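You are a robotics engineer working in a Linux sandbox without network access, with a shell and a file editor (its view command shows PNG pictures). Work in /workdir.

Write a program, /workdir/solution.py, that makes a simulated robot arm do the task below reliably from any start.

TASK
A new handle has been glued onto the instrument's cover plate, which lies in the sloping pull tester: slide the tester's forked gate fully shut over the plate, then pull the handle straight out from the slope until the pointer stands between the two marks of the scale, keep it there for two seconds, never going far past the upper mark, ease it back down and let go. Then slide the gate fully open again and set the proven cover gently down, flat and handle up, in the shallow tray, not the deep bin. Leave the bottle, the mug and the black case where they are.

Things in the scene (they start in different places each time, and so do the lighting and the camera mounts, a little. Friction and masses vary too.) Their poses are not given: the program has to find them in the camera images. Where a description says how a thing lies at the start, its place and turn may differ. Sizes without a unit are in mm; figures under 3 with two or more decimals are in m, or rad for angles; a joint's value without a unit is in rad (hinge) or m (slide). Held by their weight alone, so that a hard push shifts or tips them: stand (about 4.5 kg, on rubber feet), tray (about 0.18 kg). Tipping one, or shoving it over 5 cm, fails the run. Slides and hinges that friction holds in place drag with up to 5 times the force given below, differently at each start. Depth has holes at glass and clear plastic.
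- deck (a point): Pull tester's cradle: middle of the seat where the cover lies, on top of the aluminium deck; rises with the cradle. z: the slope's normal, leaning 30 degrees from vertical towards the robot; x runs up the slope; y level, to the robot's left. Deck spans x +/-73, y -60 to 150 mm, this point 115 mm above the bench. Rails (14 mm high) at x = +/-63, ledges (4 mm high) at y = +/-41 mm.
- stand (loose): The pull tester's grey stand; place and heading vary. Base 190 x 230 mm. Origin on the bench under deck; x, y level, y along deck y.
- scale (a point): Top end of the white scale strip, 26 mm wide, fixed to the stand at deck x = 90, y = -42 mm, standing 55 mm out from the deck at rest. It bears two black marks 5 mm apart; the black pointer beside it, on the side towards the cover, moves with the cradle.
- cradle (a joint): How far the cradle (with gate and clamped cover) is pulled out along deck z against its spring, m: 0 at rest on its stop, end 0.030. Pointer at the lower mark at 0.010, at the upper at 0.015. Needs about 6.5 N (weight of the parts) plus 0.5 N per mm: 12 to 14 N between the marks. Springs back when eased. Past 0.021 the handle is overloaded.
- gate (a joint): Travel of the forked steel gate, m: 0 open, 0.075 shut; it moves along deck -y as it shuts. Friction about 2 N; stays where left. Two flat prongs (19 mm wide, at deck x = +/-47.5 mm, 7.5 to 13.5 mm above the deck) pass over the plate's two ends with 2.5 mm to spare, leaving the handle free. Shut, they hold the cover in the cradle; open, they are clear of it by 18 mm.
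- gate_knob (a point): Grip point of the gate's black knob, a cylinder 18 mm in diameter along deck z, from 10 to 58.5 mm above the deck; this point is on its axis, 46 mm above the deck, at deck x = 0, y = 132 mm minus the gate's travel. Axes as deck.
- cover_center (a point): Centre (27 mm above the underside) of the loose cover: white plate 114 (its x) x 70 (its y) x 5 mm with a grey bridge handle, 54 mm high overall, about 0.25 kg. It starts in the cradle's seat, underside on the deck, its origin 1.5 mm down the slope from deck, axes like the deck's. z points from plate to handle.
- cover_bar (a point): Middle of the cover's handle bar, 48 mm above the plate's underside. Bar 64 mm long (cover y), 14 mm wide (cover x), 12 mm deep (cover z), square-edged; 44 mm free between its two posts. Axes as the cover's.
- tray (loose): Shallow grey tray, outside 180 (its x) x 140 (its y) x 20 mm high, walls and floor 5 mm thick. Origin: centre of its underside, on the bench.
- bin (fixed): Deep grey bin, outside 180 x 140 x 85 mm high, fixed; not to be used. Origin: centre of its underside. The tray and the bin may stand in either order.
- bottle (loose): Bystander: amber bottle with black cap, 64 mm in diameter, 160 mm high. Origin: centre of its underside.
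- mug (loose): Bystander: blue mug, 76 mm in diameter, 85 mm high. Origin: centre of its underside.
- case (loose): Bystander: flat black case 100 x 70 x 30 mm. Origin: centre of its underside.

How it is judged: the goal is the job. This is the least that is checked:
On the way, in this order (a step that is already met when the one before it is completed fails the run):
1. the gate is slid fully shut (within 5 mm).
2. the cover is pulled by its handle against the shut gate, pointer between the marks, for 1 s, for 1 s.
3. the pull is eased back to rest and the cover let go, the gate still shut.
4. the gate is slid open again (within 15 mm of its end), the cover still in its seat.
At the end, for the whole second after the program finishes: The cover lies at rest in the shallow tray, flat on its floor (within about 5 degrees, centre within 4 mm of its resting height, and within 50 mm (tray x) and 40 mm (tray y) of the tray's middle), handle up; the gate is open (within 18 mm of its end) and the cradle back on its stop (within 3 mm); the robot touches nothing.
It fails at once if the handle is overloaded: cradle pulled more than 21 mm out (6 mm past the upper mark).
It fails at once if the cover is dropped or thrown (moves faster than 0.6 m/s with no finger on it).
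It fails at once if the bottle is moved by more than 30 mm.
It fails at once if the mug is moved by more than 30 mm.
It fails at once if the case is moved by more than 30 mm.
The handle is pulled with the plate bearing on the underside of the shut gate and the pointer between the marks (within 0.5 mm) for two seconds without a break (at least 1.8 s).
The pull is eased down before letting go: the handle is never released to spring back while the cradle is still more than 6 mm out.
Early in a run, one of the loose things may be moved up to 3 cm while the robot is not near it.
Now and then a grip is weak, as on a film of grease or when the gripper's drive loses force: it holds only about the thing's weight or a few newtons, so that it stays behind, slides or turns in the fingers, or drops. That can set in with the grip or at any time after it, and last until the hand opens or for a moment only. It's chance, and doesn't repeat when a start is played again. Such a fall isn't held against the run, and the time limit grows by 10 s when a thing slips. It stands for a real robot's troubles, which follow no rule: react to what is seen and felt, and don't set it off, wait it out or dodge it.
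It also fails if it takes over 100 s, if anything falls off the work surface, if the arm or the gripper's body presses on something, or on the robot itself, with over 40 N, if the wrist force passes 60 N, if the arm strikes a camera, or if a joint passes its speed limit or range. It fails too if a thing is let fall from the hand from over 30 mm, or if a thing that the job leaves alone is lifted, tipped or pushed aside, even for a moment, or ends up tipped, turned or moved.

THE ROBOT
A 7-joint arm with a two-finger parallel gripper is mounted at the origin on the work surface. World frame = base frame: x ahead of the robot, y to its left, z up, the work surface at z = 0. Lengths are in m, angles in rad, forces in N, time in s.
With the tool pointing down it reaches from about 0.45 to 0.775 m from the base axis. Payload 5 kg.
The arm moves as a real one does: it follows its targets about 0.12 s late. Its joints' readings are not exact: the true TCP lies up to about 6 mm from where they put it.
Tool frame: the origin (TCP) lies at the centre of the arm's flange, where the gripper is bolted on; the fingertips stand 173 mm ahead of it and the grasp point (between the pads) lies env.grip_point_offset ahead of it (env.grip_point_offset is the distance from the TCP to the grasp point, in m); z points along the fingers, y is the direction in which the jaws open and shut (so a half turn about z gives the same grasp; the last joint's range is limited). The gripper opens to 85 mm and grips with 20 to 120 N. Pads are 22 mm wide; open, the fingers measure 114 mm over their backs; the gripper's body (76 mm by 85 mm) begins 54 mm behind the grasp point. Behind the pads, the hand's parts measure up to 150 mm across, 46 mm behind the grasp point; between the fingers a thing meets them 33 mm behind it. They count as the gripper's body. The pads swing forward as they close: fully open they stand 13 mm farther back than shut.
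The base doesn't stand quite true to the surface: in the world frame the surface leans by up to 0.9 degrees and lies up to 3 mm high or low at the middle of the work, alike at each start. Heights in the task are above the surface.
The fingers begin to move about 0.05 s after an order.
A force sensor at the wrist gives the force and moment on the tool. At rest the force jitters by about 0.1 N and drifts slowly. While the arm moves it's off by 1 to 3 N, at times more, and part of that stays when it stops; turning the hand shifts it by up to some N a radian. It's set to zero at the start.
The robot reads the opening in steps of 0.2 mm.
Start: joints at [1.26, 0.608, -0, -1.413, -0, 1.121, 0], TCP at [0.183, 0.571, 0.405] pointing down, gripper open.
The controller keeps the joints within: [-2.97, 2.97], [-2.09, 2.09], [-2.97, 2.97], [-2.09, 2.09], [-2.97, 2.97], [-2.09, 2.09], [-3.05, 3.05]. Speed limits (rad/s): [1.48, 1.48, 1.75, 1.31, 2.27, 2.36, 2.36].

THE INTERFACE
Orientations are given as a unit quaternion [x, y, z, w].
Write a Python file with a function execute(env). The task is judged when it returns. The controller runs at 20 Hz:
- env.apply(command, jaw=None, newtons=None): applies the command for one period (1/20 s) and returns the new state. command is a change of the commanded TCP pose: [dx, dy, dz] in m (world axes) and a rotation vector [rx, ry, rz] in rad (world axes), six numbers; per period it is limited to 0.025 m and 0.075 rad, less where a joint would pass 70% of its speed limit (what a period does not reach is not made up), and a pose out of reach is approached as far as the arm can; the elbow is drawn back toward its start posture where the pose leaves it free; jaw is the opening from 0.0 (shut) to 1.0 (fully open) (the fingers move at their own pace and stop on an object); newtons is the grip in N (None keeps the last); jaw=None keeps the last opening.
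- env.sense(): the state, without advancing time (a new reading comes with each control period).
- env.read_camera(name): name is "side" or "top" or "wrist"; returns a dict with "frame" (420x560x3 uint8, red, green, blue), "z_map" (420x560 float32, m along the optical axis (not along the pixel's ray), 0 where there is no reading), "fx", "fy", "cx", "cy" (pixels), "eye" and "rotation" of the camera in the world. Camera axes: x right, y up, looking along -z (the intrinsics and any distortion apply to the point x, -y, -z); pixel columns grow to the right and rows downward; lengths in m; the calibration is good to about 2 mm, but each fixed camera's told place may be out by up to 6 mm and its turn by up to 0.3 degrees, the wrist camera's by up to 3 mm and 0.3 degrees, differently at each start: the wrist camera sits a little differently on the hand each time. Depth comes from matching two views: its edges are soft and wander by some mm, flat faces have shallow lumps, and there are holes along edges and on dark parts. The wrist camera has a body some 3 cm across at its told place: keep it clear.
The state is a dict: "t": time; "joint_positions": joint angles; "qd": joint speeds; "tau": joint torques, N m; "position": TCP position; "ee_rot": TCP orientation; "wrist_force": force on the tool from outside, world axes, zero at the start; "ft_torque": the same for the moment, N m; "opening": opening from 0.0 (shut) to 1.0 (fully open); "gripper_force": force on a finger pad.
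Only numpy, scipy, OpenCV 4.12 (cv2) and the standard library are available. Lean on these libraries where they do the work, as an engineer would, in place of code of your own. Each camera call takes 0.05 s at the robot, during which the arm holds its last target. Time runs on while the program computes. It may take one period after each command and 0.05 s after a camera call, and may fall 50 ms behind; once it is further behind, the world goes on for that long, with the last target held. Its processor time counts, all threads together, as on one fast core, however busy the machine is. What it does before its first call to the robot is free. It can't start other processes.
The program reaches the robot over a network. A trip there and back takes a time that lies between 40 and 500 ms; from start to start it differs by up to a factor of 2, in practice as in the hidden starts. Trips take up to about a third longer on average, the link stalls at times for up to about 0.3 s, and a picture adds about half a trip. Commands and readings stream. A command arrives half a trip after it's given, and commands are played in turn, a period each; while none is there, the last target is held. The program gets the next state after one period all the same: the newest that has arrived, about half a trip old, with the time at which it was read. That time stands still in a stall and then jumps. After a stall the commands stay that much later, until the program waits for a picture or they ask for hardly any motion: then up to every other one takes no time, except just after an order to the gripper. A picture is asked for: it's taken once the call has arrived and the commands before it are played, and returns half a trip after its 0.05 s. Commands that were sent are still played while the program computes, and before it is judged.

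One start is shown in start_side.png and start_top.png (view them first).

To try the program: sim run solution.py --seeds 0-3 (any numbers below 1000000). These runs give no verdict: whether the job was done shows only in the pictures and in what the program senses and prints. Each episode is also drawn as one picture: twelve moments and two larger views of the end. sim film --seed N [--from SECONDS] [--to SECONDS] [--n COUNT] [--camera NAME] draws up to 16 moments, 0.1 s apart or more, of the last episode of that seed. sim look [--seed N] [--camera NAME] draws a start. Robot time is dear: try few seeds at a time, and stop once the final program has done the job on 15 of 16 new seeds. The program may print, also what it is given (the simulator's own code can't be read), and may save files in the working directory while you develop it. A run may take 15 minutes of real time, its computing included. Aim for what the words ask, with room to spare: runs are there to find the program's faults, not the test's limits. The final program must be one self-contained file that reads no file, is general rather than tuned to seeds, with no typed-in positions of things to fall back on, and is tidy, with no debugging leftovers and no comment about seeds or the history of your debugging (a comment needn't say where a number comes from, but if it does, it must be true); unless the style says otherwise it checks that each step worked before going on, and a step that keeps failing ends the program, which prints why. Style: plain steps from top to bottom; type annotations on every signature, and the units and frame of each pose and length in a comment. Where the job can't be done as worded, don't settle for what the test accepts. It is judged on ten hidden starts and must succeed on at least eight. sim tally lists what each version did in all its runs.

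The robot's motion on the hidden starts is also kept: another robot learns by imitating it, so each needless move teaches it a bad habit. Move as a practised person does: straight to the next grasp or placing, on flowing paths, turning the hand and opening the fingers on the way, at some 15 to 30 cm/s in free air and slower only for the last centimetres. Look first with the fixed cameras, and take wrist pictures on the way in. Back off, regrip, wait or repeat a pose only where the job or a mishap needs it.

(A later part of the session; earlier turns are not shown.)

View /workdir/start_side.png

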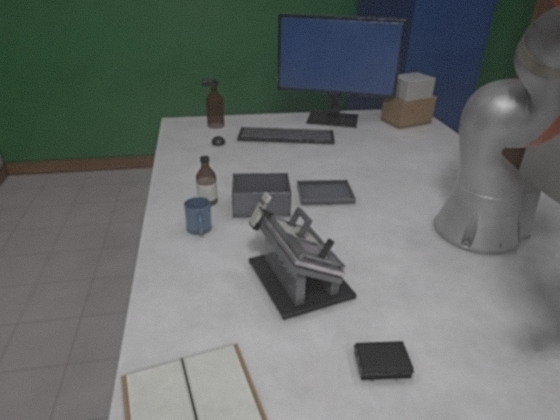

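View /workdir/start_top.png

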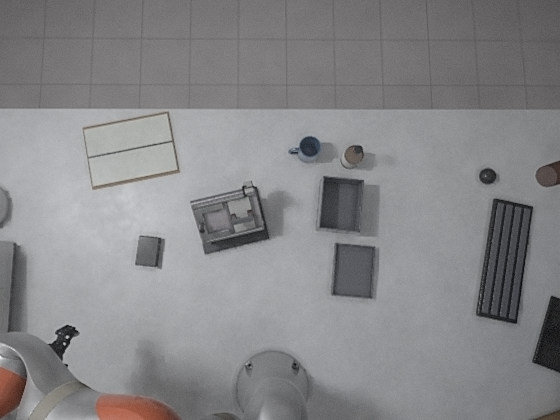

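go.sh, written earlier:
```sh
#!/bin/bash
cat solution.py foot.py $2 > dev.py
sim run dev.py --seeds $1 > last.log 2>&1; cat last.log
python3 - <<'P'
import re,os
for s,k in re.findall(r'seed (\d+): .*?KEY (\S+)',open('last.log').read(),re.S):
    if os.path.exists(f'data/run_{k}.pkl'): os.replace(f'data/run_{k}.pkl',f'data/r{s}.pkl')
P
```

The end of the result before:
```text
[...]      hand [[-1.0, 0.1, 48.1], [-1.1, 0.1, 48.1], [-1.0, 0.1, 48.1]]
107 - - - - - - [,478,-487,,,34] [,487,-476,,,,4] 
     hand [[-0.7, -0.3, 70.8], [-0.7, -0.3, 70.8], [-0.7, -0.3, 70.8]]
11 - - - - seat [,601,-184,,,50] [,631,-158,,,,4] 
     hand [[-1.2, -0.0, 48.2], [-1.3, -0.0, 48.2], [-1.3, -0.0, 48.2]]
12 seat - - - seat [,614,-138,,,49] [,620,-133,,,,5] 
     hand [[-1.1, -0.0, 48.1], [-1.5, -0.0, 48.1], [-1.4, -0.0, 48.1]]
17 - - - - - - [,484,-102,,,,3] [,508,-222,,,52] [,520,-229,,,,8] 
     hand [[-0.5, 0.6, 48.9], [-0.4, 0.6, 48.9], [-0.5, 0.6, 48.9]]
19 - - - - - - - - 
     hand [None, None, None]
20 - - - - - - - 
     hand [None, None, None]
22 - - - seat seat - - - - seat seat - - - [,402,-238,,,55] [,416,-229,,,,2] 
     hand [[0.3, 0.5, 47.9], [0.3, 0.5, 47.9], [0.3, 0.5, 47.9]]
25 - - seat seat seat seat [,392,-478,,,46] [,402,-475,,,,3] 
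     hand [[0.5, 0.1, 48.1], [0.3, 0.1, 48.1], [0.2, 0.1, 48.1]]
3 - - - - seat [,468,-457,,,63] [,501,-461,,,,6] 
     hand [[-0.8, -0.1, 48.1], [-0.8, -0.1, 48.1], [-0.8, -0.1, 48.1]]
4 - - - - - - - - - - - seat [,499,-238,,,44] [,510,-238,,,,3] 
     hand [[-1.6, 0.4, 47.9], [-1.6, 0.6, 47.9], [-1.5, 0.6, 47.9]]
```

```bash
cd /workdir; sed 's/PLAN_HERE/{4:(44,48,20)}/' inj.py > i1.py; ./go.sh 20 i1.py; sed 's/PLAN_HERE/{4:(9,17,17)}/' inj.py > i1.py; ./go.sh 107 i1.py
```

```text
seed 20: ran (29.18 s, 0.2 s of it while the program computed)
  peaks (forces smoothed over 0.04 s; joint_speed as a share of its limit): {'wrist_N': 12.75, 'joint_speed': 0.48}
  printed:
      5.8 The gate is at its end, 75.0 mm.
      9.9 The handle slipped in the fingers: taking it again.
     16.0 The handle held for 2 s with the pointer at 12.1 mm.
     18.7 The gate is at its end, 0.0 mm.
     27.8 The cover lies flat in the tray, 1 mm from its middle.
     27.8 Done.
    KEY 0.46452_0.00849
seed 20 drawn, picture: /workdir/pics/film_61_20.png
1 run
seed 107: ran (25.4 s, 0.15 s of it while the program computed)
  peaks (forces smoothed over 0.04 s; joint_speed as a share of its limit): {'wrist_N': 21.6, 'joint_speed': 0.48}
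  printed:
      6.0 The gate is at its end, 75.0 mm.
     12.5 The handle held for 2 s with the pointer at 12.2 mm.
     15.4 The gate is at its end, 0.0 mm.
     24.0 The cover lies flat in the tray, 1 mm from its middle.
     24.0 Done.
    KEY 0.43558_-0.02412
seed 107 drawn, picture: /workdir/pics/film_62_107.png
1 run
```

```bash
cd /workdir; sed 's/PLAN_HERE/{4:(44,48,20)}/' inj.py > i1.py; ./go.sh 20 i1.py
```

```text
seed 20: ran (29.68 s, 0.16 s of it while the program computed)
  peaks (forces smoothed over 0.04 s; joint_speed as a share of its limit): {'wrist_N': 12.73, 'joint_speed': 0.48}
  printed:
      5.8 The gate is at its end, 75.0 mm.
     12.0 The handle held for 2 s with the pointer at 12.2 mm.
     14.8 The gate is at its end, 0.1 mm.
     18.7 The cover slipped from the fingers: looking for it.
     28.3 The cover lies flat in the tray, 1 mm from its middle.
     28.3 Done.
    KEY 0.46452_0.00849
seed 20 drawn, picture: /workdir/pics/film_63_20.png
1 run
```

```bash
cd /workdir; awk 'length>120{print NR": too long"}' solution.py; grep -n -i -E 'DEV|seed|pickle|open\(' solution.py | grep -v OPEN; md5sum solution.py; for r in 200-203 204-207 208-211 212-215; do sim run solution.py --seeds $r; done > final.log; grep -v -E 'drawn|printed' final.log | sed 's/peaks (forces.*limit)://'
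```

```text
a43dd3781734b981a2b3e38a87cc55ef  solution.py
seed 200: ran (24.51 s, 0.1 s of it while the program computed)
   {'wrist_N': 13.92, 'joint_speed': 0.45}
    The gate is at its end, 75.0 mm.
    The handle held for 2 s with the pointer at 12.2 mm.
    The gate is at its end, 0.3 mm.
    The cover lies flat in the tray, 1 mm from its middle.
    Done.
seed 201: ran (24.01 s, 0.06 s of it while the program computed)
   {'wrist_N': 13.71, 'joint_speed': 0.47}
    The gate is at its end, 74.7 mm.
    The handle held for 2 s with the pointer at 12.2 mm.
    The gate is at its end, 0.1 mm.
    The cover lies flat in the tray, 1 mm from its middle.
    Done.
seed 202: ran (24.11 s, 0.06 s of it while the program computed)
   {'wrist_N': 12.86, 'joint_speed': 0.48}
    The gate is at its end, 75.0 mm.
    The handle held for 2 s with the pointer at 12.2 mm.
    The gate is at its end, 0.1 mm.
    The cover lies flat in the tray, 1 mm from its middle.
    Done.
seed 203: ran (23.99 s, 0.17 s of it while the program computed)
   {'wrist_N': 13.14, 'joint_speed': 0.43}
    The gate is at its end, 74.6 mm.
    The handle held for 2 s with the pointer at 12.2 mm.
    The gate is at its end, 0.1 mm.
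    The cover lies flat in the tray, 1 mm from its middle.
    Done.
4 run
seed 204: ran (23.68 s, 0.11 s of it while the program computed)
   {'wrist_N': 13.27, 'joint_speed': 0.55}
    The gate is at its end, 75.0 mm.
    The handle held for 2 s with the pointer at 12.2 mm.
    The gate is at its end, 0.1 mm.
    The cover lies flat in the tray, 1 mm from its middle.
    Done.
seed 205: ran (27.83 s, 0.07 s of it while the program computed)
   {'wrist_N': 12.82, 'joint_speed': 0.56}
    The gate is at its end, 74.3 mm.
    The handle held for 2 s with the pointer at 12.2 mm.
    The gate is at its end, 0.2 mm.
    The cover lies flat in the tray, 0 mm from its middle.
    Done.
seed 206: ran (23.82 s)
   {'wrist_N': 13.19, 'joint_speed': 0.59}
    The gate is at its end, 74.5 mm.
    The handle held for 2 s with the pointer at 12.2 mm.
    The gate is at its end, 0.1 mm.
    The cover lies flat in the tray, 1 mm from its middle.
    Done.
seed 207: ran (22.47 s, 0.05 s of it while the program computed)
   {'wrist_N': 12.52, 'joint_speed': 0.46}
    The gate is at its end, 74.7 mm.
    The handle held for 2 s with the pointer at 12.2 mm.
    The gate is at its end, 0.2 mm.
    The cover lies flat in the tray, 1 mm from its middle.
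    Done.
4 run
seed 208: ran (25.73 s, 0.06 s of it while the program computed)
   {'wrist_N': 13.29, 'joint_speed': 0.55}
    The gate is at its end, 75.0 mm.
    The handle held for 2 s with the pointer at 12.1 mm.
    The gate is at its end, 0.1 mm.
    The cover lies flat in the tray, 1 mm from its middle.
    Done.
seed 209: ran (25.06 s, 0.08 s of it while the program computed)
   {'wrist_N': 13.0, 'joint_speed': 0.44}
    The gate is at its end, 75.0 mm.
    The handle held for 2 s with the pointer at 12.2 mm.
    The gate is at its end, 0.2 mm.
    The cover lies flat in the tray, 0 mm from its middle.
    Done.
seed 210: ran (26.28 s, 0.07 s of it while the program computed)
   {'wrist_N': 12.81, 'joint_speed': 0.45}
    The gate is at its end, 75.0 mm.
    The handle slipped in the fingers: taking it again.
    The handle held for 2 s with the pointer at 12.2 mm.
    The gate is at its end, 0.0 mm.
    The cover lies flat in the tray, 1 mm from its middle.
    Done.
seed 211: ran (24.15 s, 0.07 s of it while the program computed)
   {'wrist_N': 13.17, 'joint_speed': 0.48}
    The gate is at its end, 75.0 mm.
    The handle held for 2 s with the pointer at 12.2 mm.
    The gate is at its end, 0.0 mm.
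    The cover lies flat in the tray, 1 mm from its middle.
    Done.
4 run
seed 212: ran (30.06 s, 0.21 s of it while the program computed)
   {'wrist_N': 16.21, 'joint_speed': 0.57}
    The gate stands at 71 mm: taking the knob again.
    The gate is at its end, 73.8 mm.
    The handle held for 2 s with the pointer at 12.1 mm.
    The gate is at its end, 0.1 mm.
    The cover lies flat in the tray, 0 mm from its middle.
    Done.
seed 213: ran (24.07 s, 0.06 s of it while the program computed)
   {'wrist_N': 17.36, 'joint_speed': 0.55}
    The gate is at its end, 75.0 mm.
    The handle held for 2 s with the pointer at 12.2 mm.
    The gate is at its end, 0.2 mm.
    The cover lies flat in the tray, 0 mm from its middle.
    Done.
seed 214: ran (26.37 s, 0.18 s of it while the program computed)
   {'wrist_N': 18.08, 'joint_speed': 0.59}
    The gate is at its end, 74.8 mm.
    The handle held for 2 s with the pointer at 12.9 mm.
    The gate is at its end, 0.9 mm.
    The cover lies flat in the tray, 1 mm from its middle.
    Done.
seed 215: ran (27.41 s, 0.12 s of it while the program computed)
   {'wrist_N': 12.4, 'joint_speed': 0.56}
    The gate is at its end, 74.2 mm.
    The handle held for 2 s with the pointer at 12.2 mm.
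    The gate is at its end, 0.3 mm.
    The cover slipped from the fingers: looking for it.
    The cover lies flat in the tray, 1 mm from its middle.
    Done.
4 run
```

```bash
cd /workdir; python3 - <<'E'
import cv2,numpy as np,re
fs=re.findall(r'picture: (\S+)',open('final.log').read()); t=[]
for f in fs:
    im=cv2.imread(f); e=cv2.resize(im[675:],(600,229),interpolation=cv2.INTER_AREA); cv2.putText(e,f[-7:-4],(5,30),0,.7,(0,0,255),2)
    t.append(np.vstack([e,np.hstack([cv2.resize(im[60:210,80:280],(300,225)),cv2.resize(im[510:660,980:1180],(300,225))])]))
for k in (0,1): cv2.imwrite(f'pics/end{k}.png',np.vstack([np.hstack(t[i:i+4]) for i in (8*k,8*k+4)]))
print(fs[12],fs[15])
E
sim film --seed 215 --from 16 --to 24 --n 16 --camera wrist; sim film --seed 212 --from 3 --to 10.5 --n 16 --camera wrist; sim tally | tail -8
```

View /workdir/pics/end0.png

View /workdir/pics/end1.png

```text
/workdir/pics/film_79_212.png /workdir/pics/film_79_215.png
picture: /workdir/pics/part_3_215.png
picture: /workdir/pics/part_4_212.png
version 10, dev.py: 1 runs, on seeds 19; peak wrist force 13 N, highest fall 163 mm, largest shift of a thing to be left alone 0 mm
version 11, solution.py: 10 runs, on seeds 100-109; peak wrist force 22 N, highest fall 0 mm, largest shift of a thing to be left alone 0 mm
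version 12, dev.py: 1 runs, on seeds 107; peak wrist force 45 N, highest fall 0 mm, largest shift of a thing to be left alone 0 mm
version 13, dev.py: 1 runs, on seeds 22; peak wrist force 22 N, highest fall 0 mm, largest shift of a thing to be left alone 0 mm
version 14, dev.py: 1 runs, on seeds 20; peak wrist force 12 N, highest fall 117 mm, largest shift of a thing to be left alone 0 mm
version 15, dev.py: 2 runs, on seeds 20; peak wrist force 13 N, highest fall 117 mm, largest shift of a thing to be left alone 0 mm
version 16, dev.py: 1 runs, on seeds 107; peak wrist force 22 N, highest fall 0 mm, largest shift of a thing to be left alone 0 mm
version 17, solution.py as it stands: 16 runs, on seeds 200-215; peak wrist force 18 N, highest fall 0 mm, largest shift of a thing to be left alone 0 mm
```

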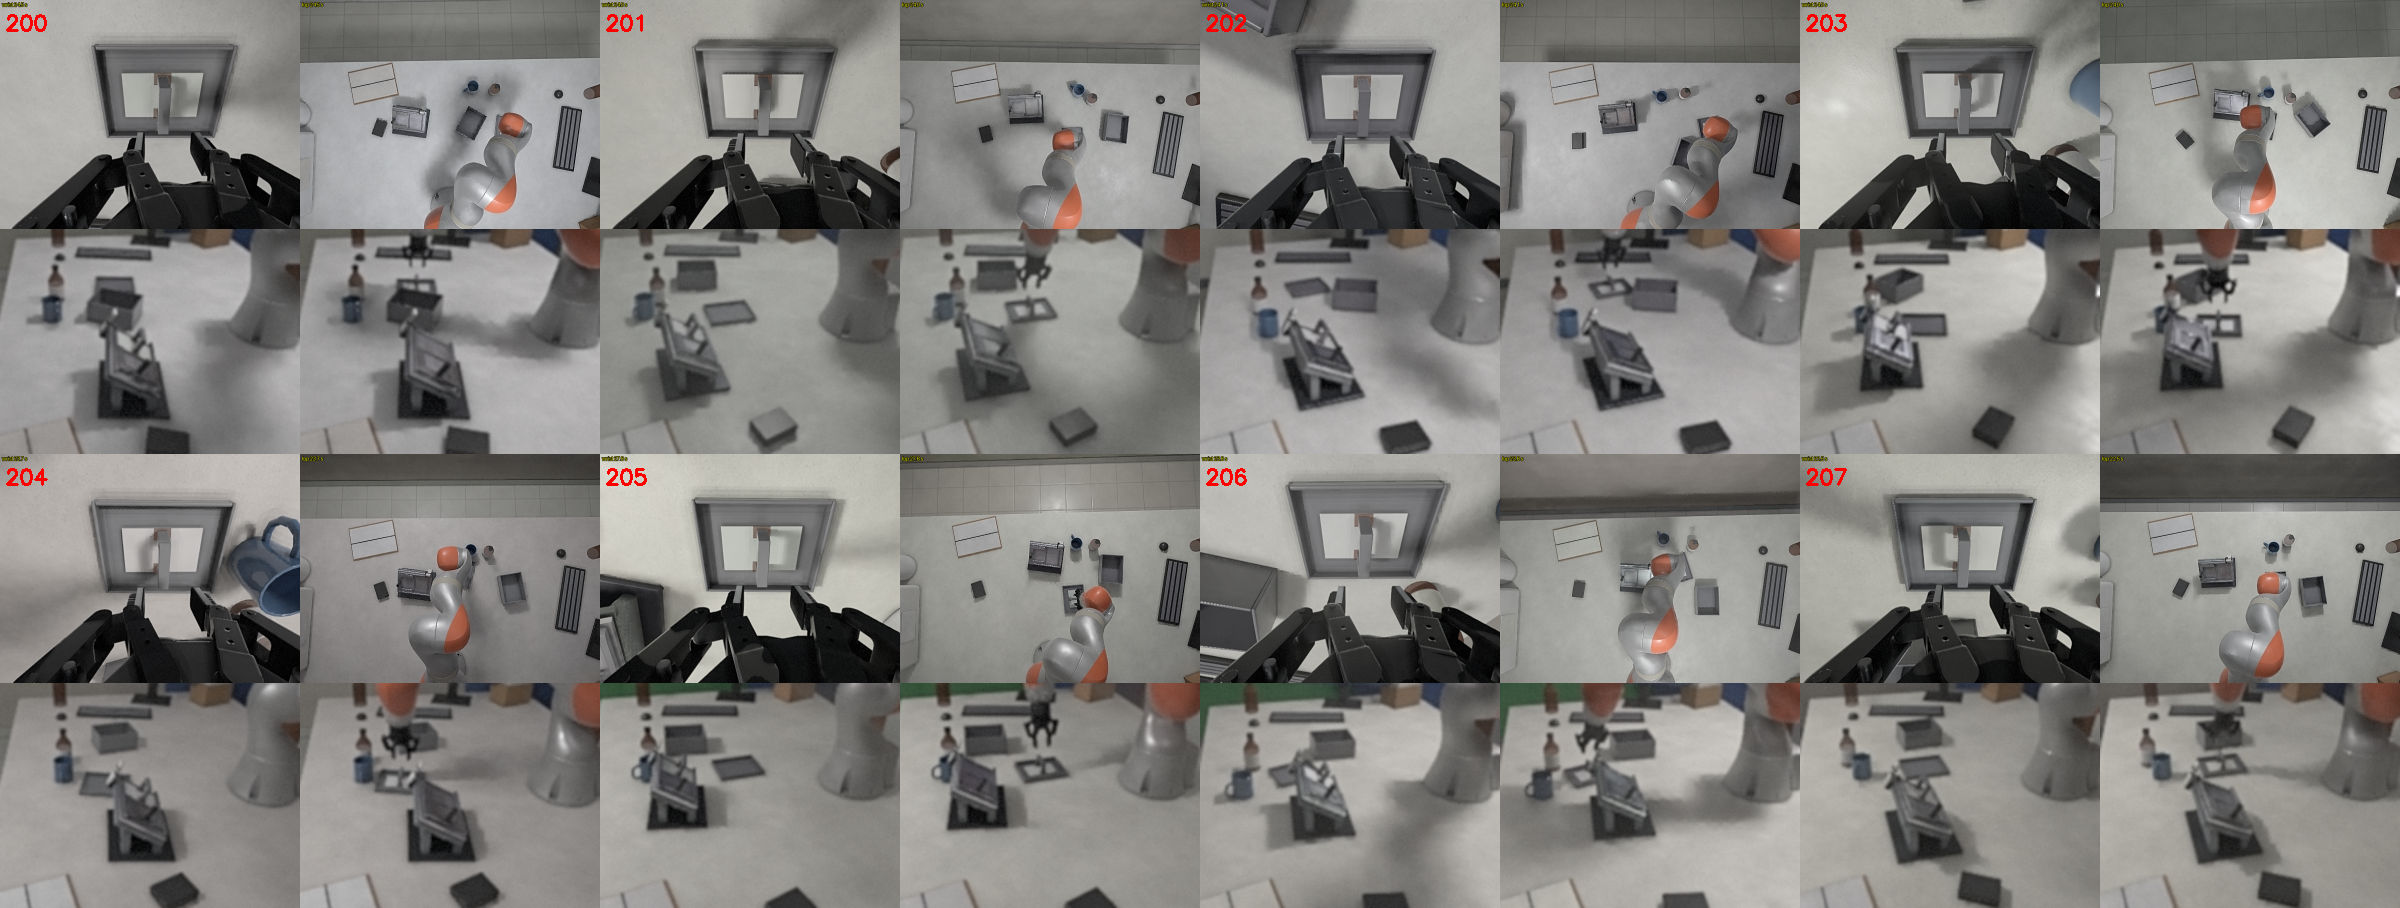

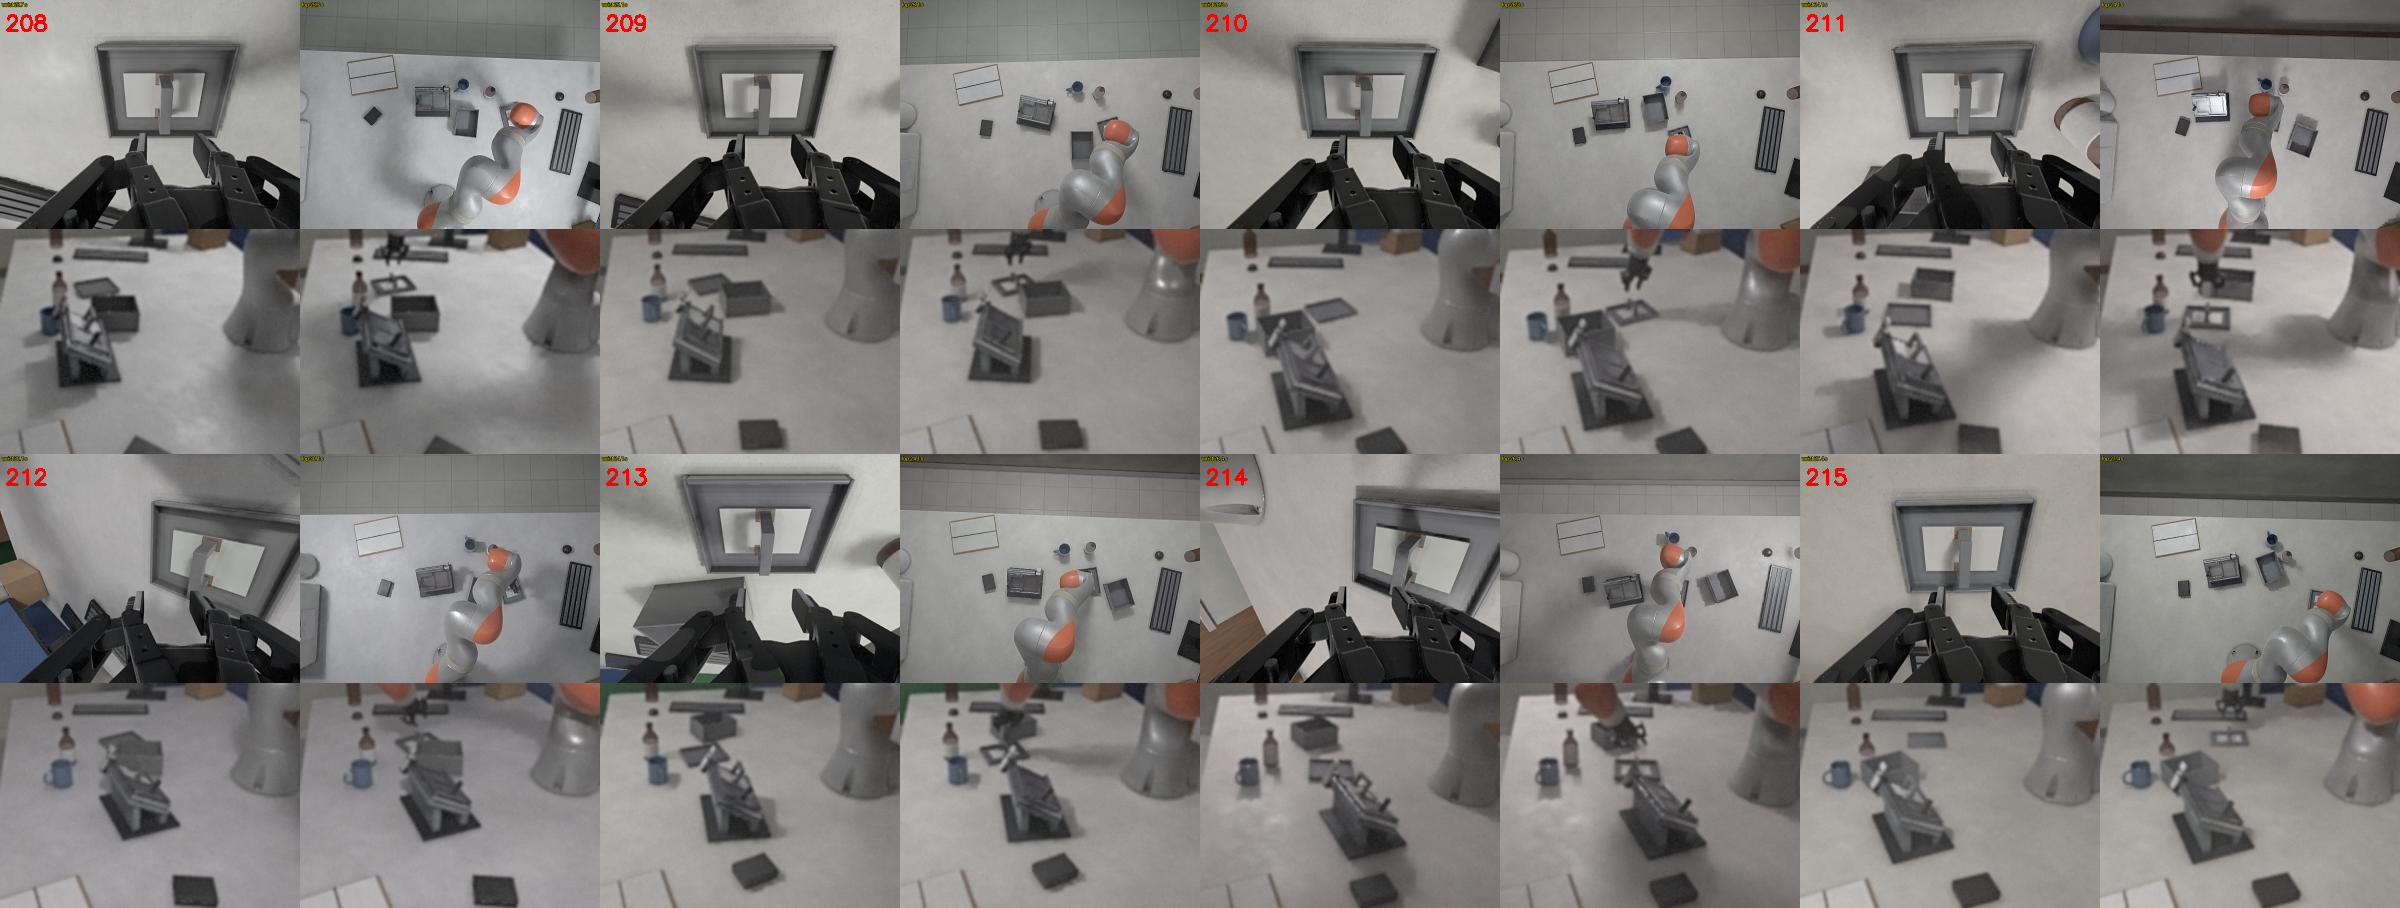

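View /workdir/pics/part_3_215.png

View /workdir/pics/part_4_212.png

```bash
cd /workdir; sim tally | head -10; md5sum solution.py; mkdir -p dev && mv coarse.py ex1.py fit?.py foot.py go.sh grab.* i1.py inj.py off*.py show.py util.py dev.py last.log final.log data dev/; rm -rf __pycache__; ls
```

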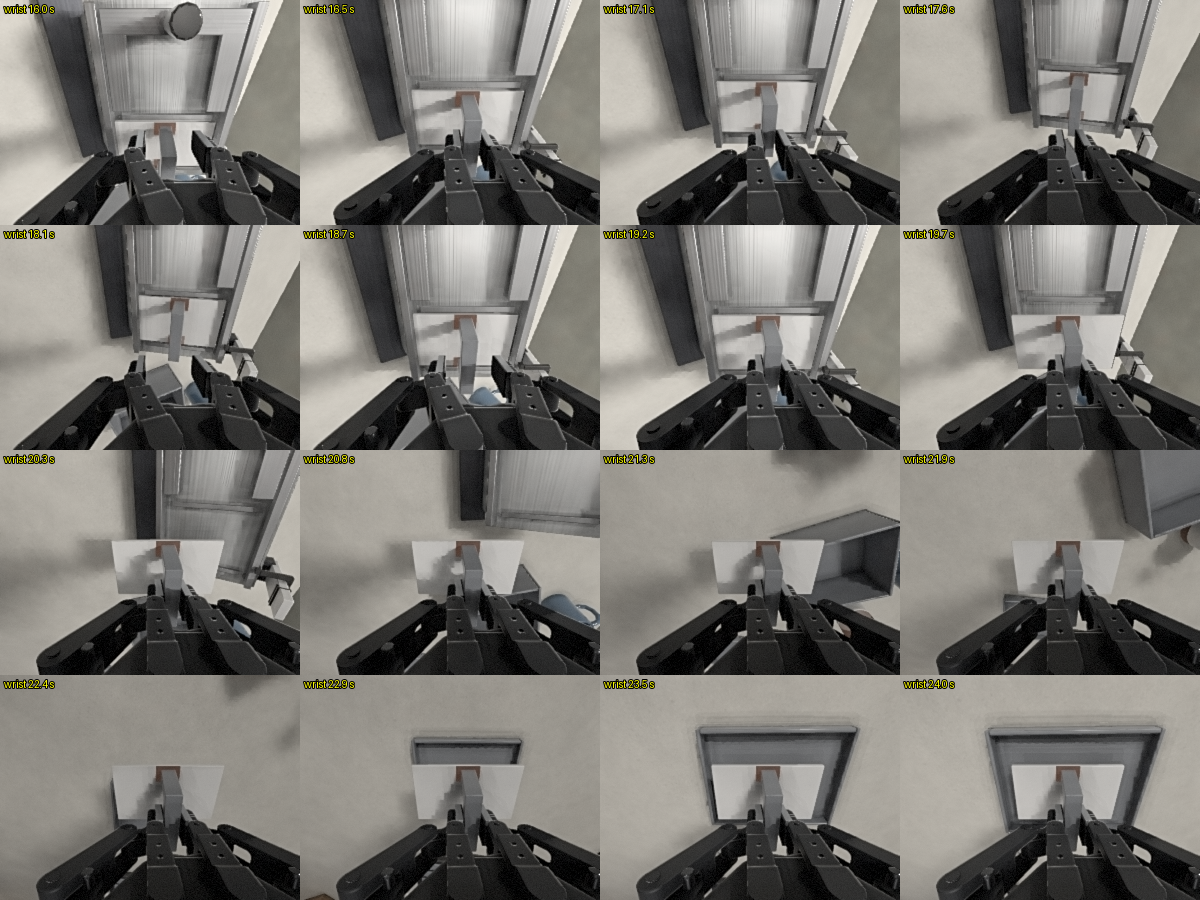

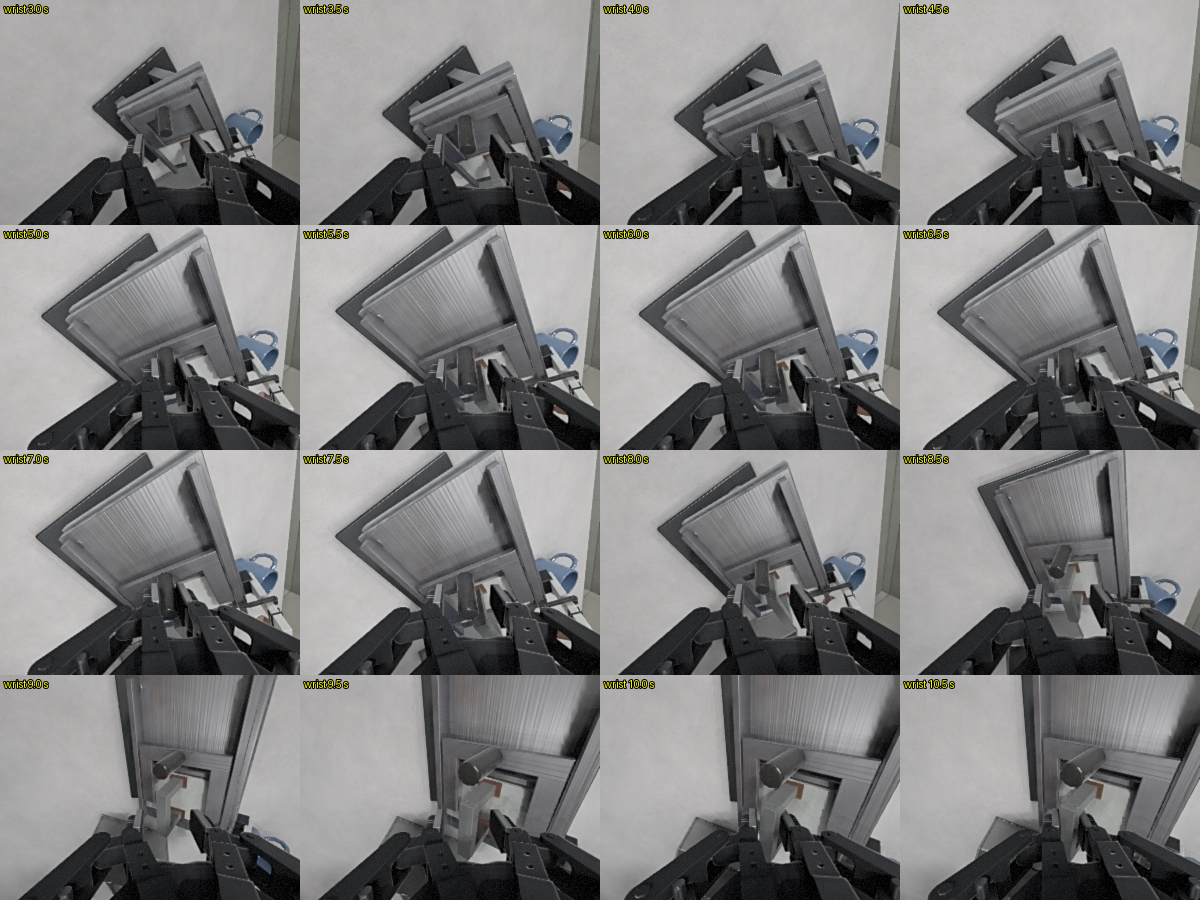

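```text
versions 1-5: 38 runs
version 6, dev.py: 1 runs, on seeds 1; peak wrist force 17 N, highest fall 0 mm, largest shift of a thing to be left alone 0 mm
version 7, dev.py: 5 runs, on seeds 10-12,22,25; peak wrist force 19 N, highest fall 0 mm, largest shift of a thing to be left alone 0 mm
version 8, dev.py: 1 runs, on seeds 4; peak wrist force 13 N, highest fall 5 mm, largest shift of a thing to be left alone 0 mm
version 9, dev.py: 1 runs, on seeds 17; peak wrist force 13 N, highest fall 122 mm, largest shift of a thing to be left alone 0 mm
version 10, dev.py: 1 runs, on seeds 19; peak wrist force 13 N, highest fall 163 mm, largest shift of a thing to be left alone 0 mm
version 11, solution.py: 10 runs, on seeds 100-109; peak wrist force 22 N, highest fall 0 mm, largest shift of a thing to be left alone 0 mm
version 12, dev.py: 1 runs, on seeds 107; peak wrist force 45 N, highest fall 0 mm, largest shift of a thing to be left alone 0 mm
version 13, dev.py: 1 runs, on seeds 22; peak wrist force 22 N, highest fall 0 mm, largest shift of a thing to be left alone 0 mm
version 14, dev.py: 1 runs, on seeds 20; peak wrist force 12 N, highest fall 117 mm, largest shift of a thing to be left alone 0 mm
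a43dd3781734b981a2b3e38a87cc55ef  solution.py
dev
pics
solution.py
start_side.png
start_top.png
```

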